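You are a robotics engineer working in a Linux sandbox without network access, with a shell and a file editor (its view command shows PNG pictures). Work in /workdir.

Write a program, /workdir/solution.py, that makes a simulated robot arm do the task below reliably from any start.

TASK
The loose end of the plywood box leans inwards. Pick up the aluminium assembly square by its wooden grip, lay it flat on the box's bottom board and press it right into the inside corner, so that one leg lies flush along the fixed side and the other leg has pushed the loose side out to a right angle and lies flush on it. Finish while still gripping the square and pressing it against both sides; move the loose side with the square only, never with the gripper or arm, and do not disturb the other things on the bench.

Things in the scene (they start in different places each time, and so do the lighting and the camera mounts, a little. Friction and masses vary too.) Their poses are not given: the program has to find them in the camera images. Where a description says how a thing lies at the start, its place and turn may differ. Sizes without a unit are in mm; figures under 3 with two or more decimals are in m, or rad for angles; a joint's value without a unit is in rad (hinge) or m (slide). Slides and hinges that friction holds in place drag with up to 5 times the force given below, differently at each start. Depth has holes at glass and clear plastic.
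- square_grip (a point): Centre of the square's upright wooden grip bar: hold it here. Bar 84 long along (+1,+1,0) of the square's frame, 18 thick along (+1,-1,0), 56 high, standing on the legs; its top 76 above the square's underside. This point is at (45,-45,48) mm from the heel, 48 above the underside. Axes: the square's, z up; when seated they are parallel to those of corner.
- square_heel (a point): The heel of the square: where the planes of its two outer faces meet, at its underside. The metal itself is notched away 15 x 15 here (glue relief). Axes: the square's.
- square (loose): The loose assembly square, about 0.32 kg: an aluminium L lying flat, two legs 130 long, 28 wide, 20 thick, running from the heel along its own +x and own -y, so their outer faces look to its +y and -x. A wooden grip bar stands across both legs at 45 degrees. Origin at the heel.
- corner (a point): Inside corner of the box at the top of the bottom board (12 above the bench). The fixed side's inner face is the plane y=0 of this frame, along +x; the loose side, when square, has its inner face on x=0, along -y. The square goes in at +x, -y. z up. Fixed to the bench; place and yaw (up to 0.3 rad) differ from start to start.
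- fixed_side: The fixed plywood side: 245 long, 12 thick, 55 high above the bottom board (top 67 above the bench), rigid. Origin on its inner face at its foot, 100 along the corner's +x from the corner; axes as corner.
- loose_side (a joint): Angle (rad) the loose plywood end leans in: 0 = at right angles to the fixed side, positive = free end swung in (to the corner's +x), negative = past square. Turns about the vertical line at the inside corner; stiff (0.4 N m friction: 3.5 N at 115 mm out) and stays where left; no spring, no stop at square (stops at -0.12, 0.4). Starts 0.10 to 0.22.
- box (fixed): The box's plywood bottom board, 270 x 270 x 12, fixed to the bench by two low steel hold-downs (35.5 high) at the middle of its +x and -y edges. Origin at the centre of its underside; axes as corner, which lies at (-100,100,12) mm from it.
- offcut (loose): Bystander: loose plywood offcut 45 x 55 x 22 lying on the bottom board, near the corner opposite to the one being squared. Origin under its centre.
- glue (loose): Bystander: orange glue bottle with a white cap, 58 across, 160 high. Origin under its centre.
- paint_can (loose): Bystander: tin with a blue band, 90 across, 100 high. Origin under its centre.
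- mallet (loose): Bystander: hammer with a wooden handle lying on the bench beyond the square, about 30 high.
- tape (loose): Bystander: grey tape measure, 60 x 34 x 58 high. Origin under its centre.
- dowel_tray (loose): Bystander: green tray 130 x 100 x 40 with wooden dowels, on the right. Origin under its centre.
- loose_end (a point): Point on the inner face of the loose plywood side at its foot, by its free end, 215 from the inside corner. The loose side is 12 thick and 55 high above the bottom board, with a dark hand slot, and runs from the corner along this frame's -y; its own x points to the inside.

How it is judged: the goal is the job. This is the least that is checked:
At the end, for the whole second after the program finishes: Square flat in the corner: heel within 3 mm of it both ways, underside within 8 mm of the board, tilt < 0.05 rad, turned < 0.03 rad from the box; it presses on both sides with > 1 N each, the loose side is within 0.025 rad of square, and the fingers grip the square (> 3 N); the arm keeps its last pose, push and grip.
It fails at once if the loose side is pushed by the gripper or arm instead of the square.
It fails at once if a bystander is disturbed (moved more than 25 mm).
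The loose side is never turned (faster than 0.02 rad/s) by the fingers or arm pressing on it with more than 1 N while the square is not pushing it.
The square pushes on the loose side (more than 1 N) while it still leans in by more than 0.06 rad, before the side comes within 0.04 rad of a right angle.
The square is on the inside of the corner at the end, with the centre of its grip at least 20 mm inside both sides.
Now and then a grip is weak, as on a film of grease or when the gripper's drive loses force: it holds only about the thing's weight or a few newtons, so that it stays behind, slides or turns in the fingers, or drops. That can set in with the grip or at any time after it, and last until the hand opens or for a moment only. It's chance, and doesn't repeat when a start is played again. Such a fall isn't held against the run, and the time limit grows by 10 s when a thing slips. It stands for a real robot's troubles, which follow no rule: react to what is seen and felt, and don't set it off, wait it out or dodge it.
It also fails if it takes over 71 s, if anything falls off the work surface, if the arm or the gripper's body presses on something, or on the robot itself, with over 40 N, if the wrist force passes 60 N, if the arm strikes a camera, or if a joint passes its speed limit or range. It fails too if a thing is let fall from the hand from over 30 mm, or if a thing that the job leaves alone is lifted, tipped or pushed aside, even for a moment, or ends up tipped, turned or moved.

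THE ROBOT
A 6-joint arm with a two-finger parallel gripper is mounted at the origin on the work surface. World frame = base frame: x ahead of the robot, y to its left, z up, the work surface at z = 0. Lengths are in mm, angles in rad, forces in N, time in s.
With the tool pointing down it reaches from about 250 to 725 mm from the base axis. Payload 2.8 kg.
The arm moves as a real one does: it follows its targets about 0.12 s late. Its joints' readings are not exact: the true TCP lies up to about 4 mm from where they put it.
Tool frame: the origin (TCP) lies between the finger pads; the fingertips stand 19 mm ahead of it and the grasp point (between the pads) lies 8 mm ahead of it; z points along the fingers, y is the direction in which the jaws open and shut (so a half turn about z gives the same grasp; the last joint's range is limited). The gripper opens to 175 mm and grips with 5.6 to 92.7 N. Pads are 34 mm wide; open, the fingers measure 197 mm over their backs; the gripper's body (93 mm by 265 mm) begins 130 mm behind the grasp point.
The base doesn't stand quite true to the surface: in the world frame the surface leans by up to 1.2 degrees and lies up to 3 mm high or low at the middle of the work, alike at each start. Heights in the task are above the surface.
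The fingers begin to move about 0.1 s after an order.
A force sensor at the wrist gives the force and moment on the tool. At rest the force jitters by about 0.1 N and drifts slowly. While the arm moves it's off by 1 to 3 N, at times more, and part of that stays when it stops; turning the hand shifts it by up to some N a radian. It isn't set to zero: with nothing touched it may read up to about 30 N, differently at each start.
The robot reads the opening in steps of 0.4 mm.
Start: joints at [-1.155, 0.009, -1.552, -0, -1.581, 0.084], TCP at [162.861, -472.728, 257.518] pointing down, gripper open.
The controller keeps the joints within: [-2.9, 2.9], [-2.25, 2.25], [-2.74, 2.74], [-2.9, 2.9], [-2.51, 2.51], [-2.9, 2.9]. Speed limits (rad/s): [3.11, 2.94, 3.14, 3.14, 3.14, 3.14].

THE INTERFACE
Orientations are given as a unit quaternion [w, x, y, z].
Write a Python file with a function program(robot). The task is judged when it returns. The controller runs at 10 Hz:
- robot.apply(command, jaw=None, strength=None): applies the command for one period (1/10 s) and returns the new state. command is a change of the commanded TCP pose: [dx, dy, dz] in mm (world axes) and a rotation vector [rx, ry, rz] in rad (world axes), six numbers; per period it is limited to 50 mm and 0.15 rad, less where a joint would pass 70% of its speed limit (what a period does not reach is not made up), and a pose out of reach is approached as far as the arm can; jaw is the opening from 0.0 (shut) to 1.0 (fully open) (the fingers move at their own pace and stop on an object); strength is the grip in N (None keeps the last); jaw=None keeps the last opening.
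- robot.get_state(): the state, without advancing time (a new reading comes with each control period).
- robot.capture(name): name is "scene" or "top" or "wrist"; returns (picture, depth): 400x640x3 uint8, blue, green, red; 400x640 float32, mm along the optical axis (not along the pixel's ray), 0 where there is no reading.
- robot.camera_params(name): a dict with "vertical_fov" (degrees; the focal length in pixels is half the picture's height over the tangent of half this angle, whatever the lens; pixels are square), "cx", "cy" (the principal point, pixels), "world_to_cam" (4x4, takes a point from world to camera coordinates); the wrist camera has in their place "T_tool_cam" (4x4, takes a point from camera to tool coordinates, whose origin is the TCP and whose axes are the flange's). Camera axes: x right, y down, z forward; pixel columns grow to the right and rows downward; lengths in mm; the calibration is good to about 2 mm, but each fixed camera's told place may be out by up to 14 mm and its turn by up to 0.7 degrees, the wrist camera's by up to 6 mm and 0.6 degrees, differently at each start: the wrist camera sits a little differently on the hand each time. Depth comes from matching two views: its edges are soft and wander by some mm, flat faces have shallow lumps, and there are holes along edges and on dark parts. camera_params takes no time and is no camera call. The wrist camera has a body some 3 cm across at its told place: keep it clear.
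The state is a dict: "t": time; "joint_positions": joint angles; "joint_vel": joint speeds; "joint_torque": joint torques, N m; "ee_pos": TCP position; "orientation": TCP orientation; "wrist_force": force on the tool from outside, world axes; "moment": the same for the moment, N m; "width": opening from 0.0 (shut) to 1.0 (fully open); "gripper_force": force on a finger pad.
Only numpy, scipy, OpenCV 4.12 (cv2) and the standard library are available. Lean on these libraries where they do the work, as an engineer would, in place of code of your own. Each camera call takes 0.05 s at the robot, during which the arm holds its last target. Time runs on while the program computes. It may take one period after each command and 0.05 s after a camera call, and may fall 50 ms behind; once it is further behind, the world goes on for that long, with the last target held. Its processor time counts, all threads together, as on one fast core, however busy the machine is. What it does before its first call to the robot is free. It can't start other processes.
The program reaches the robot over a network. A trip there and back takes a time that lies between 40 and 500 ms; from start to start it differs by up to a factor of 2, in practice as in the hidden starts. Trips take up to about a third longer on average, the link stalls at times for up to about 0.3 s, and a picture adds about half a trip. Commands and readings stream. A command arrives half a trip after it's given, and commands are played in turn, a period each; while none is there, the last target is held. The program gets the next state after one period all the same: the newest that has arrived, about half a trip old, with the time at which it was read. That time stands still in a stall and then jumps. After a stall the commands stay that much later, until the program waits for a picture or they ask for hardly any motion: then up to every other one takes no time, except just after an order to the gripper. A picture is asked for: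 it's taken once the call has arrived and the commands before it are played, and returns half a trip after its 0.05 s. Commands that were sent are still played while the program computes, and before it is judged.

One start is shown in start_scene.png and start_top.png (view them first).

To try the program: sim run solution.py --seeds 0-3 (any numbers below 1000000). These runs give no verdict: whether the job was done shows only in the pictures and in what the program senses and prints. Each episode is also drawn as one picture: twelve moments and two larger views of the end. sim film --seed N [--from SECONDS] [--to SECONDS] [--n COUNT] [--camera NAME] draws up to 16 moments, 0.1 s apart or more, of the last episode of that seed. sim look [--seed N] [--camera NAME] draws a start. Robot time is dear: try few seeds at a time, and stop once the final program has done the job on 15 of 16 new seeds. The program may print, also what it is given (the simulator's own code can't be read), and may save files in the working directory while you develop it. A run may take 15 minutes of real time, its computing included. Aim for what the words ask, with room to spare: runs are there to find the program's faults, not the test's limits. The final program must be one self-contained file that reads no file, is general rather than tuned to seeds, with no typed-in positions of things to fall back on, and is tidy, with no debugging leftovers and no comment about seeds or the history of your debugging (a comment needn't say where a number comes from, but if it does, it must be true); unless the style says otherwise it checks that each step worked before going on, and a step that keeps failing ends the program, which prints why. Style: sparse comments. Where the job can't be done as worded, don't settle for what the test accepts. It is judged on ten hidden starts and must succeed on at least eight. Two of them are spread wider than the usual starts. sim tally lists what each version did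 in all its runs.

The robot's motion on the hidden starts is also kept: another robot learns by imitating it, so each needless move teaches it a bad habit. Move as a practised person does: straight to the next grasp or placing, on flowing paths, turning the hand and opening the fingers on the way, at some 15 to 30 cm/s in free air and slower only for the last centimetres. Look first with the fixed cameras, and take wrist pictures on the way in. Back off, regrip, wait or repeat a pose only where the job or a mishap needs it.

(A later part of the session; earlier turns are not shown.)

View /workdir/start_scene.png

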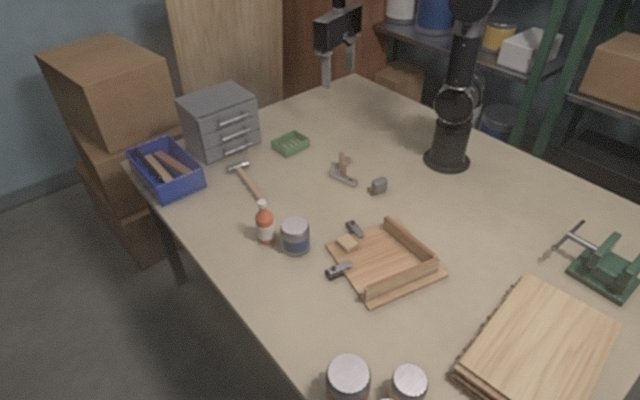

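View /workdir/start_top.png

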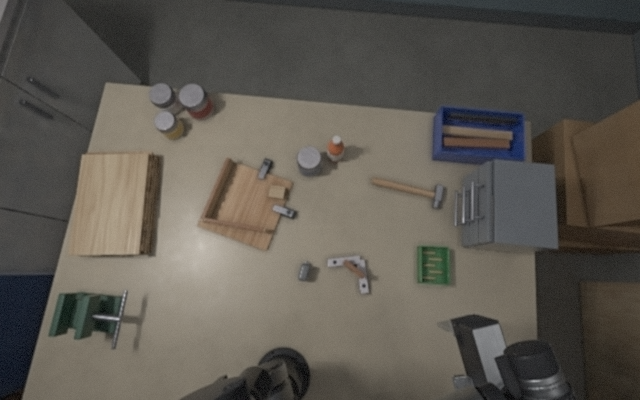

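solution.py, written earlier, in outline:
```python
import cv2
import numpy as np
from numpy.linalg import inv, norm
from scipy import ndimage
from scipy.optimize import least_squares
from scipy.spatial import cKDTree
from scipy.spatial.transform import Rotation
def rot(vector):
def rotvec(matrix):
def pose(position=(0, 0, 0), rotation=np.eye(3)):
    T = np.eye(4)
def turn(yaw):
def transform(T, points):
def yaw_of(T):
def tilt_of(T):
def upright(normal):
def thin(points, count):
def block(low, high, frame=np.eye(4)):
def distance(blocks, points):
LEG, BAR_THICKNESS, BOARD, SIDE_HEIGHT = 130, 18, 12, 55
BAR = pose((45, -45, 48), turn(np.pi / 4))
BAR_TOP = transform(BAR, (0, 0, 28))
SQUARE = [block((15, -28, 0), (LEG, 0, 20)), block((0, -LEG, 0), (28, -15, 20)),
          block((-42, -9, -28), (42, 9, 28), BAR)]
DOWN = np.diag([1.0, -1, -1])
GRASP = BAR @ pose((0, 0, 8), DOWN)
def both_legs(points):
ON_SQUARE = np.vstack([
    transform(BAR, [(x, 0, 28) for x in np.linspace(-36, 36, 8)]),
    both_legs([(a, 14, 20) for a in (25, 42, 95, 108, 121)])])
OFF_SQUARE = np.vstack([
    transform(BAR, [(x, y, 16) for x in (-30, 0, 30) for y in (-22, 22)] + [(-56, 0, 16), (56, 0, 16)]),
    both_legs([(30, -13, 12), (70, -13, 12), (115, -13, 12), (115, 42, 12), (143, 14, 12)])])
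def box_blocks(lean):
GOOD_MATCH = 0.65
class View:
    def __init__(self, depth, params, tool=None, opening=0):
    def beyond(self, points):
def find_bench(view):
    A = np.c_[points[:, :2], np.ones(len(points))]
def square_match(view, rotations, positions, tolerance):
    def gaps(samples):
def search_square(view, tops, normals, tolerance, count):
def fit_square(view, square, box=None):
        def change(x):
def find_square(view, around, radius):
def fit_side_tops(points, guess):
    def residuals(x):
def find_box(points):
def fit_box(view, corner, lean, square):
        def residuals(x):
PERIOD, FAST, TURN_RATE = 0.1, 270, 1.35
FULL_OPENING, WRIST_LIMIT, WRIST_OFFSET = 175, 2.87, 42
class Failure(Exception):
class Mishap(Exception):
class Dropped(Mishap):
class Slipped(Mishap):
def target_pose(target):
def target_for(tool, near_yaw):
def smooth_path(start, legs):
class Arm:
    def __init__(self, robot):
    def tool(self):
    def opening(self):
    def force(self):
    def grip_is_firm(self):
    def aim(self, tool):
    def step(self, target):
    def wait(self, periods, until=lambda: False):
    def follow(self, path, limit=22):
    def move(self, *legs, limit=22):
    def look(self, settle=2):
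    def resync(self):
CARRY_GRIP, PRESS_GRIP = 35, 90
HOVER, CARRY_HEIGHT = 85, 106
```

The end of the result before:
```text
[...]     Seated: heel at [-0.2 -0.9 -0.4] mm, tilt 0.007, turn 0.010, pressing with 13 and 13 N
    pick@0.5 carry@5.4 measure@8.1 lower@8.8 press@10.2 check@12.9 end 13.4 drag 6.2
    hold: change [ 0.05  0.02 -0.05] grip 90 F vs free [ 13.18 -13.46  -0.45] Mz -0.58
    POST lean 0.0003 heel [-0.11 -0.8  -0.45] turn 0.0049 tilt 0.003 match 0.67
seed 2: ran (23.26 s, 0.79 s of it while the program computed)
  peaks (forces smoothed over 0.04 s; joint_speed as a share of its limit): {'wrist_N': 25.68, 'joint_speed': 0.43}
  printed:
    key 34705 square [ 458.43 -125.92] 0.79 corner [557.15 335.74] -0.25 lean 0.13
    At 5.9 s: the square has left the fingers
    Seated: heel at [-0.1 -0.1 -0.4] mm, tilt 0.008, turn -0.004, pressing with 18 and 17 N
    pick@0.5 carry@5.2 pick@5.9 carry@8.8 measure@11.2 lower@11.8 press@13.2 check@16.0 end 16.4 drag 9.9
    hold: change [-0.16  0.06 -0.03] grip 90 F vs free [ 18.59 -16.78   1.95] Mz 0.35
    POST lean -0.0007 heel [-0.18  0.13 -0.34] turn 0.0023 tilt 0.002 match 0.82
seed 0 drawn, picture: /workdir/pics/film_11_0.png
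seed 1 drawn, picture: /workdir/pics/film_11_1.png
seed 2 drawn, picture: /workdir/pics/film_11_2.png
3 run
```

```bash
cd /workdir; cat > lg.py <<'E'
from solution import *
import pickle,sys
np.set_printoptions(precision=1,suppress=True,linewidth=220,floatmode='fixed')
log,pics,ex=pickle.load(open('d/r_%s.pkl'%sys.argv[1],'rb'))
a,b=float(sys.argv[2]),float(sys.argv[3])
def tool_pose(s): return pose(s['ee_pos'],Rotation.from_quat(np.roll(s['orientation'],-1)).as_matrix())
R=ex['corner'][:3,:3]
f0=[p[4] for p in pics if p[0]=='measure']; f0=f0[-1] if f0 else log[0][4]
for ph,c,j,st,s in log:
    if a<=s['t']<=b:
        S=inv(ex['corner'])@tool_pose(s)@inv(ex['grasp'])
        print('%.2f %-7s'%(s['t'],ph),'cmd',c[:3]@R,'%.2f'%c[5],'sq',S[:3,3],rotvec(S[:3,:3])*1000,'F',(s['wrist_force']-f0['wrist_force'])@R,'Mz %.2f w %.1f g %.0f j6 %.2f'%((s['moment']-f0['moment'])[2],s['width']*175,s['gripper_force'],s['joint_positions'][5]))
E
python3 lg.py 34705 0 16.5
```

View /workdir/pics/film_11_2.png

```text
0.62 pick    cmd [ 1.1  1.7 -0.5] 0.01 sq [-129.6 -842.9  193.3] [  -10.8     1.2 -1788.4] F [ 0.5 -0.3  3.8] Mz 0.13 w 174.9 g 0 j6 0.08
0.72 pick    cmd [ 4.3  6.7 -1.9] 0.04 sq [-129.7 -842.9  193.3] [  -10.8     1.3 -1788.5] F [ 0.4 -0.3  3.7] Mz 0.13 w 174.9 g 0 j6 0.08
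0.82 pick    cmd [ 8.6 13.5 -3.8] 0.09 sq [-129.6 -842.7  193.8] [  -10.9     0.1 -1784.4] F [ 0.4 -1.1  4.4] Mz 0.12 w 170.8 g 0 j6 0.08
0.92 pick    cmd [11.8 18.5 -5.3] 0.12 sq [-128.8 -838.2  193.2] [  -10.7     1.1 -1761.6] F [-0.0 -2.0  4.3] Mz 0.10 w 151.5 g 0 j6 0.06
1.02 pick    cmd [12.9 20.2 -5.8] 0.13 sq [-125.4 -826.4  190.4] [  -10.5     1.7 -1702.1] F [ 0.2 -1.6  4.8] Mz 0.12 w 126.9 g 0 j6 0.02
1.12 pick    cmd [12.9 20.2 -5.8] 0.13 sq [-119.4 -805.2  185.8] [  -10.1     2.2 -1595.3] F [ 0.3 -1.2  4.6] Mz 0.13 w 99.4 g 0 j6 -0.05
1.23 pick    cmd [12.9 20.2 -5.8] 0.13 sq [-112.9 -781.1  180.8] [   -9.7     2.4 -1471.0] F [-0.3 -2.3  4.3] Mz 0.11 w 82.6 g 0 j6 -0.13
1.32 pick    cmd [12.9 20.2 -5.8] 0.13 sq [-106.7 -756.0  175.3] [   -9.3     2.5 -1337.8] F [ 0.4 -1.5  2.6] Mz 0.10 w 80.4 g 0 j6 -0.21
1.43 pick    cmd [12.9 20.2 -5.8] 0.13 sq [-101.1 -731.7  169.7] [   -8.8     2.8 -1202.8] F [ 1.1 -1.4  1.9] Mz 0.10 w 80.0 g 0 j6 -0.29
1.52 pick    cmd [12.9 20.2 -5.8] 0.13 sq [ -96.1 -708.5  164.0] [   -8.3     3.1 -1067.7] F [1.4 0.5 1.5] Mz 0.10 w 80.0 g 0 j6 -0.38
1.62 pick    cmd [12.9 20.2 -5.8] 0.13 sq [ -91.4 -686.4  158.3] [  -7.8    3.5 -932.7] F [ 1.2 -0.3  2.6] Mz 0.07 w 80.0 g 0 j6 -0.46
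1.73 pick    cmd [12.9 20.2 -5.8] 0.13 sq [ -86.9 -665.5  152.6] [  -7.3    4.0 -797.7] F [ 1.0 -0.9  2.5] Mz 0.06 w 80.0 g 0 j6 -0.54
1.82 pick    cmd [12.9 20.2 -5.8] 0.13 sq [ -82.5 -645.6  146.9] [  -6.8    4.3 -662.6] F [1.6 0.8 2.5] Mz 0.05 w 80.0 g 0 j6 -0.62
1.93 pick    cmd [12.9 20.2 -5.8] 0.13 sq [ -77.7 -627.0  141.9] [  -6.5    3.2 -527.6] F [-1.6 -0.9  3.9] Mz 0.05 w 80.0 g 0 j6 -0.71
2.02 pick    cmd [12.9 20.2 -5.8] 0.13 sq [ -72.5 -609.6  137.3] [  -6.5    0.9 -392.5] F [-1.3  1.3  3.7] Mz 0.01 w 80.0 g 0 j6 -0.79
2.12 pick    cmd [12.9 20.2 -5.8] 0.13 sq [ -67.1 -593.0  131.9] [  -6.1    0.8 -257.3] F [-0.4  0.9  3.3] Mz 0.03 w 80.0 g 0 j6 -0.87
2.23 pick    cmd [12.9 20.2 -5.8] 0.13 sq [ -61.7 -577.2  125.8] [  -5.4    2.1 -122.2] F [-0.2  1.5  3.2] Mz 0.01 w 80.0 g 0 j6 -0.96
2.33 pick    cmd [12.9 20.2 -5.8] 0.13 sq [ -56.8 -562.2  118.8] [-4.0  5.7 12.8] F [-0.2  1.1  2.5] Mz -0.01 w 80.0 g 0 j6 -1.04
2.42 pick    cmd [12.9 20.2 -5.8] 0.13 sq [ -49.8 -548.4  112.9] [ -3.4   6.5 147.9] F [-1.5  1.6  4.5] Mz -0.02 w 80.0 g 0 j6 -1.13
2.52 pick    cmd [12.9 20.2 -5.8] 0.13 sq [ -41.5 -535.3  107.4] [ -2.7   6.7 282.9] F [-0.4 -0.5  4.7] Mz -0.02 w 80.0 g 0 j6 -1.22
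2.62 pick    cmd [12.7 19.9 -5.7] 0.13 sq [ -32.4 -522.7  101.8] [ -2.0   7.1 418.1] F [-0.1 -0.3  3.8] Mz -0.03 w 80.0 g 0 j6 -1.31
2.73 pick    cmd [11.2 17.6 -5.0] 0.12 sq [ -22.2 -510.6   96.1] [ -1.4   7.4 553.0] F [0.4 2.0 2.1] Mz -0.03 w 80.0 g 0 j6 -1.40
2.83 pick    cmd [ 7.8 12.2 -3.5] 0.08 sq [ -10.9 -498.8   90.5] [ -0.7   7.8 686.8] F [-2.5 -0.2  2.0] Mz -0.03 w 80.0 g 0 j6 -1.49
2.92 pick    cmd [ 3.7  5.8 -1.7] 0.04 sq [   0.6 -487.7   85.1] [  0.1   8.4 812.2] F [-1.2  2.1  3.2] Mz -0.02 w 80.0 g 0 j6 -1.58
3.02 pick    cmd [ 0.9  1.4 -0.4] 0.01 sq [  10.6 -478.4   80.4] [  0.9   9.2 913.9] F [0.5 0.7 3.3] Mz -0.03 w 80.0 g 0 j6 -1.65
3.12 pick    cmd [0.0 0.0 0.0] 0.00 sq [  16.8 -472.6   77.5] [  1.5   9.9 975.4] F [0.2 1.6 3.5] Mz -0.02 w 80.0 g 0 j6 -1.70
3.23 pick    cmd [0.0 0.0 0.0] 0.00 sq [  20.7 -469.6   76.0] [   1.6    9.7 1009.8] F [-0.0  0.3  3.5] Mz -0.02 w 80.0 g 0 j6 -1.72
3.73 pick    cmd [-0.0 -0.2 -1.0] -0.00 sq [  23.3 -468.9   75.3] [   2.0    8.1 1020.6] F [-0.4 -0.3  4.1] Mz -0.05 w 80.0 g 0 j6 -1.73
3.83 pick    cmd [-0.1 -0.6 -3.9] -0.00 sq [  23.4 -468.9   75.2] [   1.9    8.1 1020.7] F [-0.7 -0.0  4.4] Mz -0.04 w 80.0 g 0 j6 -1.73
3.93 pick    cmd [-0.2 -1.1 -8.2] -0.00 sq [  23.9 -468.6   75.0] [   1.7    7.0 1021.0] F [-0.7  0.2  4.3] Mz -0.04 w 75.9 g 0 j6 -1.73
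4.03 pick    cmd [ -0.2  -1.2 -12.3] -0.00 sq [  25.7 -468.1   73.9] [   0.6    2.4 1020.7] F [ 0.7 -0.2  4.6] Mz -0.03 w 56.2 g 0 j6 -1.73
4.13 pick    cmd [ -0.1  -0.7 -14.9] -0.00 sq [  25.6 -467.5   67.9] [   1.4   -0.7 1019.9] F [-0.9 -0.1  4.8] Mz -0.04 w 50.6 g 0 j6 -1.73
4.23 pick    cmd [  0.0  -0.2 -15.6] -0.00 sq [  24.6 -468.3   57.3] [   3.1   -3.0 1015.7] F [-0.8  0.3  4.6] Mz -0.03 w 50.2 g 0 j6 -1.73
4.33 pick    cmd [  0.0   0.0 -13.8] -0.00 sq [  23.9 -469.7   43.5] [   4.3   -5.2 1010.7] F [0.3 0.3 3.8] Mz -0.03 w 49.9 g 0 j6 -1.73
4.43 pick    cmd [ 0.0  0.1 -9.9] 0.00 sq [  23.5 -470.4   28.2] [   5.2   -6.4 1007.7] F [-1.1 -0.2  3.7] Mz -0.03 w 49.9 g 0 j6 -1.73
4.53 pick    cmd [ 0.0  0.0 -5.5] 0.00 sq [  23.2 -470.5   13.2] [   5.8   -6.5 1006.6] F [-1.8 -0.3  4.1] Mz -0.05 w 49.9 g 0 j6 -1.73
4.63 pick    cmd [ 0.0  0.0 -2.2] 0.00 sq [  22.9 -470.6    0.8] [   6.3   -5.9 1006.2] F [-0.7 -0.1  4.0] Mz -0.04 w 49.9 g 0 j6 -1.73
4.73 pick    cmd [ 0.0  0.0 -0.5] 0.00 sq [  22.8 -470.7   -7.5] [   6.4   -5.6 1006.1] F [0.2 0.1 3.9] Mz -0.04 w 49.9 g 0 j6 -1.73
4.83 pick    cmd [0.0 0.0 0.0] 0.00 sq [  23.1 -470.7  -11.6] [   6.0   -6.3 1005.9] F [-0.3  0.5  3.5] Mz -0.05 w 49.9 g 0 j6 -1.73
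4.93 pick    cmd [0.0 0.0 0.0] 0.00 sq [  23.5 -470.8  -13.0] [   5.6   -7.2 1005.8] F [-0.7 -0.1  3.7] Mz -0.03 w 49.9 g 0 j6 -1.73
5.03 pick    cmd [0.0 0.0 0.0] 0.00 sq [  23.7 -470.8  -13.2] [   5.3   -7.8 1005.7] F [-0.4  0.1  3.6] Mz -0.04 w 47.3 g 0 j6 -1.73
5.13 pick    cmd [0.0 0.0 0.0] 0.00 sq [  23.8 -470.8  -13.3] [   5.2   -7.9 1005.7] F [-0.5  0.0  3.7] Mz -0.03 w 24.6 g 0 j6 -1.73
5.23 pick    cmd [0.0 0.0 0.0] 0.00 sq [  24.0 -470.8  -13.3] [   5.0   -8.3 1005.6] F [0.6 0.4 9.1] Mz -0.05 w 17.9 g 35 j6 -1.73
5.33 carry   cmd [0.0 0.0 1.7] 0.00 sq [  23.9 -470.8  -13.3] [   5.0   -8.3 1005.6] F [0.1 0.3 9.0] Mz -0.05 w 17.9 g 35 j6 -1.73
5.43 carry   cmd [0.1 0.0 6.7] 0.00 sq [  23.8 -470.8  -13.5] [   5.2   -8.1 1005.7] F [-0.3  0.4  4.6] Mz -0.03 w 17.9 g 10 j6 -1.73
5.53 carry   cmd [ 0.1  0.1 13.3] 0.00 sq [  23.8 -470.8  -13.4] [   5.2   -8.0 1005.7] F [-0.1  0.3  4.4] Mz -0.03 w 17.9 g 10 j6 -1.73
5.63 carry   cmd [ 0.1  0.1 18.3] 0.00 sq [  21.9 -470.9  -12.4] [   7.1   -4.1 1005.7] F [-0.3  0.3  1.5] Mz -0.02 w 17.9 g 10 j6 -1.73
5.73 carry   cmd [ 0.2  0.1 20.0] 0.00 sq [  20.4 -470.9   -3.6] [   9.0   -0.3 1005.9] F [-0.7 -1.0  1.5] Mz -0.03 w 17.9 g 10 j6 -1.73
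5.83 carry   cmd [ 0.2  1.3 19.1] -0.00 sq [  21.8 -470.7   13.0] [   7.9   -2.8 1006.3] F [-0.9  0.8  2.4] Mz -0.02 w 17.9 g 10 j6 -1.73
5.92 carry   cmd [ 0.2  6.0 15.6] -0.02 sq [  23.4 -470.5   31.0] [   6.6   -6.0 1006.6] F [-0.8 -1.6  4.2] Mz -0.03 w 10.0 g 0 j6 -1.73
6.03 pick    cmd [ 0.0 -0.6  0.4] 0.00 sq [  24.2 -470.1   52.4] [   5.9   -7.8 1003.5] F [-1.9  0.5  5.5] Mz -0.03 w 1.1 g 0 j6 -1.73
6.13 pick    cmd [ 0.1 -1.7  1.3] 0.00 sq [  24.7 -467.7   70.2] [  5.5  -8.8 991.3] F [-1.0 -0.7  5.1] Mz -0.05 w 0.4 g 0 j6 -1.71
6.23 pick    cmd [ 0.1 -2.2  1.8] 0.01 sq [  25.7 -464.3   80.1] [  4.8 -10.9 987.2] F [0.0 0.5 5.8] Mz -0.03 w 4.5 g 0 j6 -1.70
6.33 pick    cmd [ 0.1 -1.7  1.3] 0.00 sq [  24.3 -463.6   82.2] [  6.6  -7.1 988.3] F [-0.5  0.3  3.1] Mz -0.04 w 26.0 g 0 j6 -1.70
6.43 pick    cmd [ 0.0 -0.6  0.4] 0.00 sq [  23.9 -465.3   84.5] [  5.1  -2.8 994.6] F [-0.6  0.1  3.9] Mz -0.03 w 50.6 g 0 j6 -1.71
6.53 pick    cmd [0.0 0.0 0.0] 0.00 sq [  24.2 -467.2   86.2] [   3.4    1.9 1001.9] F [ 0.2 -0.2  4.0] Mz -0.04 w 73.7 g 0 j6 -1.72
6.63 pick    cmd [0.0 0.0 0.0] 0.00 sq [  24.1 -468.4   86.9] [   2.7    5.5 1006.4] F [-1.0 -0.2  3.8] Mz -0.03 w 79.3 g 0 j6 -1.72
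7.21 pick    cmd [-0.0 -0.0 -1.0] -0.00 sq [  23.9 -470.4   87.2] [   2.1    7.9 1006.7] F [-0.8  0.1  4.0] Mz -0.04 w 80.0 g 0 j6 -1.72
7.31 pick    cmd [-0.1 -0.2 -4.0] -0.00 sq [  23.9 -470.5   87.1] [   2.1    8.0 1006.6] F [-0.9  0.2  4.1] Mz -0.03 w 80.0 g 0 j6 -1.72
7.41 pick    cmd [-0.2 -0.3 -8.0] -0.00 sq [  23.9 -470.5   87.1] [   2.2    8.1 1006.6] F [-1.0  0.2  4.0] Mz -0.02 w 75.9 g 0 j6 -1.72
7.51 pick    cmd [ -0.2  -0.4 -11.3] -0.00 sq [  24.2 -470.7   86.2] [   1.8    7.2 1006.6] F [-0.4  0.2  4.6] Mz -0.03 w 56.2 g 0 j6 -1.72
7.61 pick    cmd [ -0.2  -0.3 -13.5] -0.00 sq [  24.8 -471.3   80.3] [   0.5    4.4 1006.5] F [ 0.0 -0.2  5.7] Mz -0.03 w 50.6 g 0 j6 -1.72
7.71 pick    cmd [ -0.1  -0.1 -15.1] -0.00 sq [  24.3 -472.3   70.2] [  -0.1    2.6 1006.2] F [-0.6 -0.6  3.8] Mz -0.03 w 50.2 g 0 j6 -1.73
7.81 pick    cmd [  0.0  -0.0 -15.6] -0.00 sq [  23.8 -472.1   57.5] [   1.7   -0.5 1005.2] F [-1.7 -0.9  4.7] Mz -0.04 w 49.9 g 0 j6 -1.73
7.91 pick    cmd [  0.0   0.0 -13.7] -0.00 sq [  23.6 -472.0   43.1] [   2.8   -3.0 1004.4] F [-1.5 -1.1  4.4] Mz -0.03 w 49.9 g 0 j6 -1.73
8.01 pick    cmd [ 0.0  0.0 -9.7] 0.00 sq [  23.4 -472.0   27.8] [   3.2   -4.0 1004.1] F [-0.6  0.1  4.9] Mz -0.03 w 49.9 g 0 j6 -1.73
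8.11 pick    cmd [ 0.0  0.0 -5.3] 0.00 sq [  23.2 -471.9   12.9] [   3.8   -4.1 1004.0] F [0.7 0.3 5.0] Mz -0.04 w 49.9 g 0 j6 -1.73
8.21 pick    cmd [ 0.0  0.0 -2.1] 0.00 sq [  23.0 -471.7    0.6] [   4.5   -3.7 1003.8] F [-1.2 -0.1  2.9] Mz -0.03 w 49.9 g 0 j6 -1.73
8.31 pick    cmd [ 0.0  0.0 -0.5] 0.00 sq [  23.0 -471.6   -7.5] [   4.8   -3.8 1003.6] F [-0.8  0.5  2.4] Mz -0.05 w 49.9 g 0 j6 -1.73
8.41 pick    cmd [0.0 0.0 0.0] 0.00 sq [  23.4 -471.5  -11.4] [   4.6   -4.7 1003.4] F [-0.1  0.1  3.4] Mz -0.04 w 49.9 g 0 j6 -1.73
8.50 pick    cmd [0.0 0.0 0.0] 0.00 sq [  23.9 -471.5  -12.7] [   4.1   -5.8 1003.4] F [-0.1 -0.3  3.5] Mz -0.04 w 49.9 g 0 j6 -1.73
8.61 pick    cmd [0.0 0.0 0.0] 0.00 sq [  24.1 -471.4  -13.0] [   3.8   -6.5 1003.4] F [-0.4 -0.3  3.5] Mz -0.04 w 45.8 g 0 j6 -1.73
8.71 pick    cmd [0.0 0.0 0.0] 0.00 sq [  24.2 -471.4  -13.0] [   3.8   -6.7 1003.3] F [-0.5 -0.2  3.5] Mz -0.05 w 24.6 g 0 j6 -1.73
8.81 pick    cmd [0.0 0.0 0.0] 0.00 sq [  24.3 -471.4  -13.0] [   3.6   -6.8 1003.5] F [ 0.9 -0.3  7.6] Mz -0.03 w 17.9 g 35 j6 -1.73
8.91 carry   cmd [0.0 0.0 1.7] 0.00 sq [  24.2 -471.4  -13.1] [   3.7   -6.8 1003.5] F [ 0.5 -0.0  7.5] Mz -0.05 w 17.9 g 35 j6 -1.73
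9.00 carry   cmd [0.1 0.0 6.7] 0.00 sq [  24.2 -471.4  -13.1] [   3.7   -6.8 1003.5] F [ 0.6 -0.0  7.5] Mz -0.04 w 17.9 g 35 j6 -1.73
9.11 carry   cmd [ 0.1  0.1 13.3] 0.00 sq [  24.2 -471.4  -13.0] [   3.7   -6.8 1003.5] F [ 0.5 -0.0  7.5] Mz -0.05 w 17.9 g 35 j6 -1.73
9.21 carry   cmd [ 0.1  0.1 18.3] 0.00 sq [  22.2 -471.4  -12.2] [   5.9   -2.7 1003.4] F [ 0.1  0.1 -2.7] Mz -0.04 w 17.9 g 35 j6 -1.73
9.30 carry   cmd [ 0.2  0.1 20.0] 0.00 sq [  19.9 -471.4   -5.0] [   8.7    2.5 1003.4] F [-1.0 -0.1 -2.2] Mz -0.03 w 17.9 g 35 j6 -1.73
9.40 carry   cmd [ 0.2  1.3 19.1] -0.00 sq [  21.9 -471.2   11.2] [   7.3   -1.0 1003.7] F [-0.5  0.7  0.4] Mz -0.03 w 17.9 g 35 j6 -1.73
9.51 carry   cmd [ 0.2  6.1 15.5] -0.02 sq [  23.6 -470.9   32.5] [   5.7   -4.6 1004.1] F [-0.9 -1.7 -0.8] Mz -0.04 w 17.9 g 35 j6 -1.73
9.61 carry   cmd [ 0.4 14.1  9.5] -0.04 sq [  24.1 -470.6   52.2] [   5.3   -5.6 1000.8] F [-0.2 -2.0  0.2] Mz -0.03 w 17.9 g 35 j6 -1.73
9.71 carry   cmd [ 0.5 21.8  3.8] -0.06 sq [  24.6 -467.0   70.0] [  5.0  -6.5 989.7] F [ 1.1 -2.5  1.1] Mz -0.03 w 17.9 g 35 j6 -1.71
9.81 carry   cmd [ 0.5 26.0  0.6] -0.07 sq [  25.0 -456.5   83.4] [  5.0  -7.2 963.4] F [-0.1 -2.7  0.4] Mz -0.03 w 17.9 g 35 j6 -1.67
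9.91 carry   cmd [ 0.6 27.0 -0.1] -0.07 sq [  25.1 -437.0   91.1] [  5.6  -7.2 919.0] F [-0.1 -2.6  0.3] Mz -0.04 w 17.9 g 35 j6 -1.59
10.01 carry   cmd [ 0.6 27.0 -0.1] -0.07 sq [  25.7 -410.1   95.5] [  5.7  -9.1 860.9] F [-2.0 -0.0  2.6] Mz -0.04 w 17.9 g 35 j6 -1.49
10.11 carry   cmd [ 0.6 27.0 -0.1] -0.07 sq [  26.2 -379.2   96.9] [  6.6  -9.3 795.4] F [ 0.0 -1.0  0.4] Mz -0.03 w 17.9 g 35 j6 -1.38
10.21 carry   cmd [ 0.6 27.0 -0.1] -0.07 sq [  26.5 -347.6   96.8] [  7.6  -7.5 727.0] F [-0.9 -0.5  0.1] Mz -0.04 w 17.9 g 35 j6 -1.26
10.31 carry   cmd [ 0.6 27.0 -0.1] -0.07 sq [  27.3 -316.3   96.6] [  7.5  -5.7 657.6] F [ 0.6 -0.4 -0.7] Mz -0.03 w 17.9 g 35 j6 -1.14
10.40 carry   cmd [ 0.6 27.0 -0.1] -0.07 sq [  28.6 -287.6   96.7] [  7.5  -4.8 593.6] F [-1.2 -0.1 -0.4] Mz -0.02 w 17.9 g 35 j6 -1.04
10.51 carry   cmd [ 0.6 27.0 -0.1] -0.07 sq [  30.2 -253.8   96.7] [  7.3  -3.3 517.9] F [-0.2  0.7  0.5] Mz -0.03 w 17.9 g 35 j6 -0.91
10.61 carry   cmd [ 0.6 27.0 -0.1] -0.07 sq [  32.1 -222.7   96.7] [  7.0  -2.2 448.0] F [ 0.4 -0.1 -0.8] Mz -0.02 w 17.9 g 35 j6 -0.80
10.71 carry   cmd [ 0.6 27.0 -0.1] -0.07 sq [  34.3 -191.8   96.7] [  6.6  -1.0 378.0] F [0.3 2.3 0.1] Mz -0.02 w 17.9 g 35 j6 -0.69
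10.80 carry   cmd [ 0.6 26.9 -0.1] -0.07 sq [  36.6 -163.4   96.7] [  6.2   0.0 313.8] F [-0.5 -0.4  0.8] Mz -0.03 w 17.9 g 35 j6 -0.59
10.91 carry   cmd [ 0.5 24.4 -0.1] -0.06 sq [  39.6 -130.2   96.6] [  5.6   1.3 238.1] F [-0.3 -0.3  1.2] Mz -0.02 w 17.9 g 35 j6 -0.47
11.01 carry   cmd [ 0.4 17.5 -0.1] -0.05 sq [ 42.5 -99.7  96.6] [  5.0   2.4 168.4] F [0.4 0.1 0.8] Mz -0.01 w 17.9 g 35 j6 -0.36
11.11 carry   cmd [ 0.2  8.6 -0.0] -0.02 sq [ 45.5 -70.6  96.4] [  4.4   3.4 102.8] F [-2.6  1.1  1.1] Mz -0.02 w 17.9 g 35 j6 -0.27
11.21 carry   cmd [ 0.0  2.1 -0.0] -0.01 sq [ 47.9 -46.1  95.9] [ 3.9  4.4 49.2] F [0.5 1.7 1.3] Mz -0.01 w 17.9 g 35 j6 -0.18
11.31 measure cmd [0.0 0.0 0.0] 0.00 sq [ 49.4 -30.0  95.1] [ 3.1  5.5 13.9] F [-0.7  1.5  0.2] Mz -0.01 w 17.9 g 35 j6 -0.13
11.41 measure cmd [0.0 0.0 0.0] 0.00 sq [ 50.1 -22.9  94.8] [ 1.8  6.0 -3.7] F [0.1 1.4 0.6] Mz -0.00 w 17.9 g 35 j6 -0.11
11.86 lower   cmd [-0.4  0.3 -1.3] 0.00 sq [ 51.1 -22.0  94.3] [ -2.5   5.2 -12.3] F [0.2 0.3 0.1] Mz -0.00 w 17.9 g 35 j6 -0.09
11.96 lower   cmd [-1.4  1.0 -5.0] 0.00 sq [ 50.9 -21.9  94.0] [ -2.9   5.4 -11.9] F [0.2 0.4 0.5] Mz 0.00 w 17.9 g 35 j6 -0.09
12.06 lower   cmd [ -2.9   2.0 -10.1] 0.00 sq [ 50.8 -21.8  93.9] [ -3.2   5.4 -11.8] F [0.3 0.1 0.0] Mz 0.01 w 17.9 g 35 j6 -0.09
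12.16 lower   cmd [ -3.9   2.8 -13.9] 0.00 sq [ 50.2 -21.1  92.1] [ -3.2   5.1 -11.4] F [0.1 0.6 1.6] Mz -0.01 w 17.9 g 35 j6 -0.09
12.26 lower   cmd [ -4.3   3.0 -15.1] 0.00 sq [ 48.4 -19.6  84.0] [ -2.7   4.4 -10.5] F [ 1.1 -0.3  0.8] Mz -0.01 w 17.9 g 35 j6 -0.09
12.36 lower   cmd [ -4.1   2.9 -14.4] 0.00 sq [ 44.5 -17.7  71.4] [-3.0  4.8 -8.8] F [-0.1  1.0  0.9] Mz 0.00 w 17.9 g 35 j6 -0.09
12.46 lower   cmd [ -3.3   2.6 -12.1] 0.00 sq [ 40.1 -14.9  57.1] [-2.5  4.1 -6.4] F [ 0.5 -0.5  0.4] Mz -0.02 w 17.9 g 35 j6 -0.08
12.56 lower   cmd [-2.2  2.0 -8.7] 0.00 sq [ 35.8 -11.8  43.5] [-0.9  2.3 -4.0] F [0.1 0.1 0.1] Mz -0.00 w 17.9 g 35 j6 -0.08
12.66 lower   cmd [-1.3  1.5 -5.4] 0.00 sq [32.2 -9.0 30.5] [ 0.0  0.5 -1.8] F [0.6 0.0 0.4] Mz 0.01 w 17.9 g 35 j6 -0.07
12.76 lower   cmd [-0.8  1.2 -3.3] 0.00 sq [29.1 -6.8 19.4] [ 0.2  0.2 -0.5] F [0.1 0.3 0.1] Mz -0.01 w 17.9 g 35 j6 -0.07
12.86 lower   cmd [-0.7  1.0 -2.1] 0.00 sq [27.4 -5.0 11.6] [ 0.3 -0.1  0.0] F [-0.4  1.4 -0.3] Mz 0.01 w 17.9 g 35 j6 -0.06
12.96 lower   cmd [-0.6  0.8 -1.3] 0.00 sq [26.5 -3.6  6.8] [ 0.6 -0.5  0.1] F [ 0.4  0.4 -0.1] Mz 0.00 w 17.9 g 35 j6 -0.06
13.06 lower   cmd [-0.4  0.5 -0.7] 0.00 sq [26.0 -2.3  4.0] [ 0.9 -1.1 -0.1] F [ 0.3  0.4 -0.1] Mz -0.01 w 17.9 g 35 j6 -0.06
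13.16 lower   cmd [-0.2  0.2 -0.3] 0.00 sq [25.4 -1.4  2.2] [ 1.0 -1.2 -0.2] F [0.1 0.2 0.2] Mz 0.00 w 17.9 g 35 j6 -0.06
13.26 press   cmd [-2.2  0.3 -0.1] -0.00 sq [24.8 -0.8  1.1] [ 1.0 -1.1 -0.1] F [-0.5  0.9  0.3] Mz 0.00 w 17.9 g 35 j6 -0.06
13.36 press   cmd [-2.2  0.4 -0.1] -0.00 sq [24.5 -0.4  0.6] [ 1.1 -1.2 -0.1] F [0.2 0.2 0.1] Mz 0.00 w 17.9 g 90 j6 -0.05
13.46 press   cmd [-2.2  0.3 -0.1] -0.00 sq [24.3 -0.3  0.2] [ 0.2 -2.2 -0.2] F [ 1.4 -2.0 17.6] Mz -0.05 w 17.9 g 90 j6 -0.05
13.56 press   cmd [-2.2  0.2  0.4] 0.00 sq [23.8 -0.2  0.0] [-0.4 -4.3 -0.2] F [ 4.7 -2.6 16.3] Mz -0.04 w 17.9 g 90 j6 -0.05
13.66 press   cmd [-2.2  0.2  0.3] 0.00 sq [22.0 -0.2  0.1] [-0.9 -4.4 -0.4] F [ 5.4 -3.3 16.7] Mz -0.05 w 17.9 g 90 j6 -0.05
13.76 press   cmd [-2.2  0.2  0.3] 0.00 sq [19.7 -0.1  0.1] [-1.4 -3.9 -0.5] F [ 4.9 -4.1 14.8] Mz -0.07 w 17.9 g 90 j6 -0.05
13.86 press   cmd [-2.2  0.1  0.3] 0.00 sq [17.3 -0.1  0.1] [-2.0 -3.2 -0.3] F [ 4.4 -3.9 13.0] Mz -0.08 w 17.9 g 90 j6 -0.04
13.96 press   cmd [-2.2  0.2  0.2] 0.00 sq [16.2 -0.0  0.2] [-1.8 -4.9  0.9] F [10.6 -4.4  8.7] Mz 0.31 w 17.9 g 90 j6 -0.04
14.06 press   cmd [-2.2  0.1  0.1] 0.00 sq [15.0 -0.1  0.3] [-1.6 -5.9  1.0] F [10.4 -2.6  6.6] Mz 0.45 w 17.9 g 90 j6 -0.04
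14.16 press   cmd [-2.2  0.2  0.1] 0.00 sq [12.6 -0.1  0.3] [-2.1 -5.4  1.6] F [10.8 -2.3  6.1] Mz 0.50 w 17.9 g 90 j6 -0.04
14.26 press   cmd [-2.0  0.3  0.1] 0.00 sq [10.3 -0.2  0.3] [-2.6 -4.8  2.2] F [ 9.4 -2.0  4.4] Mz 0.54 w 17.9 g 90 j6 -0.04
14.36 press   cmd [-1.2  0.4  0.0] 0.00 sq [ 8.1 -0.3  0.4] [-3.0 -4.3  2.5] F [ 9.3 -2.1  3.9] Mz 0.56 w 17.9 g 90 j6 -0.04
14.46 press   cmd [-0.7  0.4  0.0] 0.00 sq [ 6.1 -0.3  0.4] [-3.3 -3.8  2.8] F [ 9.2 -2.2  3.3] Mz 0.55 w 17.9 g 90 j6 -0.03
14.56 press   cmd [-0.5  0.3  0.0] 0.00 sq [ 4.3 -0.2  0.4] [-3.6 -2.8  2.7] F [ 8.8 -3.0  3.4] Mz 0.48 w 17.9 g 90 j6 -0.03
14.66 press   cmd [-0.5  0.3  0.0] 0.00 sq [ 3.3 -0.1  0.4] [-3.7 -2.3  2.5] F [ 9.7 -3.7  4.1] Mz 0.41 w 17.9 g 90 j6 -0.03
14.75 press   cmd [-0.5  0.3  0.0] 0.00 sq [ 3.0 -0.1  0.5] [-3.7 -2.0  2.1] F [10.1 -5.1  4.0] Mz 0.35 w 17.9 g 90 j6 -0.03
14.86 press   cmd [-0.4  0.2  0.0] 0.00 sq [2.5 0.0 0.5] [-3.5 -1.7  1.9] F [10.0 -5.9  4.3] Mz 0.29 w 17.9 g 90 j6 -0.03
14.96 press   cmd [-0.4  0.1  0.0] 0.00 sq [2.1 0.0 0.5] [-3.5 -1.3  1.9] F [10.0 -6.7  4.4] Mz 0.29 w 17.9 g 90 j6 -0.03
15.06 press   cmd [-0.4  0.1  0.0] 0.00 sq [1.6 0.1 0.6] [-3.3 -0.8  1.7] F [10.0 -6.8  4.4] Mz 0.28 w 17.9 g 90 j6 -0.03
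15.16 press   cmd [-0.4  0.1  0.0] -0.00 sq [1.1 0.1 0.6] [-3.0 -0.4  1.8] F [ 9.8 -6.9  4.2] Mz 0.30 w 17.9 g 90 j6 -0.03
15.25 press   cmd [-0.5  0.5  0.0] -0.00 sq [0.6 0.2 0.7] [-2.8  0.1  1.8] F [ 9.9 -6.9  4.0] Mz 0.30 w 17.9 g 90 j6 -0.03
15.36 press   cmd [-0.5  0.5  0.0] -0.00 sq [-0.0  0.1  0.7] [-2.6  0.6  1.7] F [10.1 -7.0  4.0] Mz 0.30 w 17.9 g 90 j6 -0.03
15.45 press   cmd [-0.5  0.5  0.0] -0.00 sq [-0.3  0.1  0.7] [-2.6  0.6  1.6] F [10.7 -8.2  4.3] Mz 0.30 w 17.9 g 90 j6 -0.03
15.56 press   cmd [-0.4  0.4  0.0] -0.00 sq [-0.7  0.2  0.7] [-2.8  0.7  1.4] F [ 11.4 -10.8   4.9] Mz 0.29 w 17.9 g 90 j6 -0.03
15.66 press   cmd [-0.4  0.3  0.0] -0.00 sq [-1.1  0.1  0.7] [-3.0  0.8  1.2] F [ 12.6 -12.9   5.0] Mz 0.32 w 17.9 g 90 j6 -0.03
15.76 press   cmd [-0.3  0.2  0.0] -0.00 sq [-1.3  0.2  0.7] [-3.1  0.7  0.8] F [ 15.5 -15.5   4.7] Mz 0.34 w 17.9 g 90 j6 -0.03
15.86 press   cmd [-0.1  0.1  0.0] -0.00 sq [-1.3  0.3  0.7] [-2.8  0.2  0.4] F [ 16.9 -16.7   4.4] Mz 0.35 w 17.9 g 90 j6 -0.03
15.96 press   cmd [0.0 0.0 0.0] -0.00 sq [-1.3  0.3  0.7] [-2.6 -0.1  0.1] F [ 17.9 -16.9   3.8] Mz 0.37 w 17.9 g 90 j6 -0.03
16.40 check   cmd [0.0 0.0 0.0] 0.00 sq [-1.3  0.4  0.8] [-1.9 -0.9  0.0] F [ 18.4 -16.8   3.1] Mz 0.35 w 17.9 g 90 j6 -0.03
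16.50 post    cmd [0.0 0.0 0.0] 0.00 sq [-1.3  0.4  0.7] [-1.9 -0.9 -0.0] F [ 18.5 -16.9   3.2] Mz 0.34 w 17.9 g 90 j6 -0.03
```

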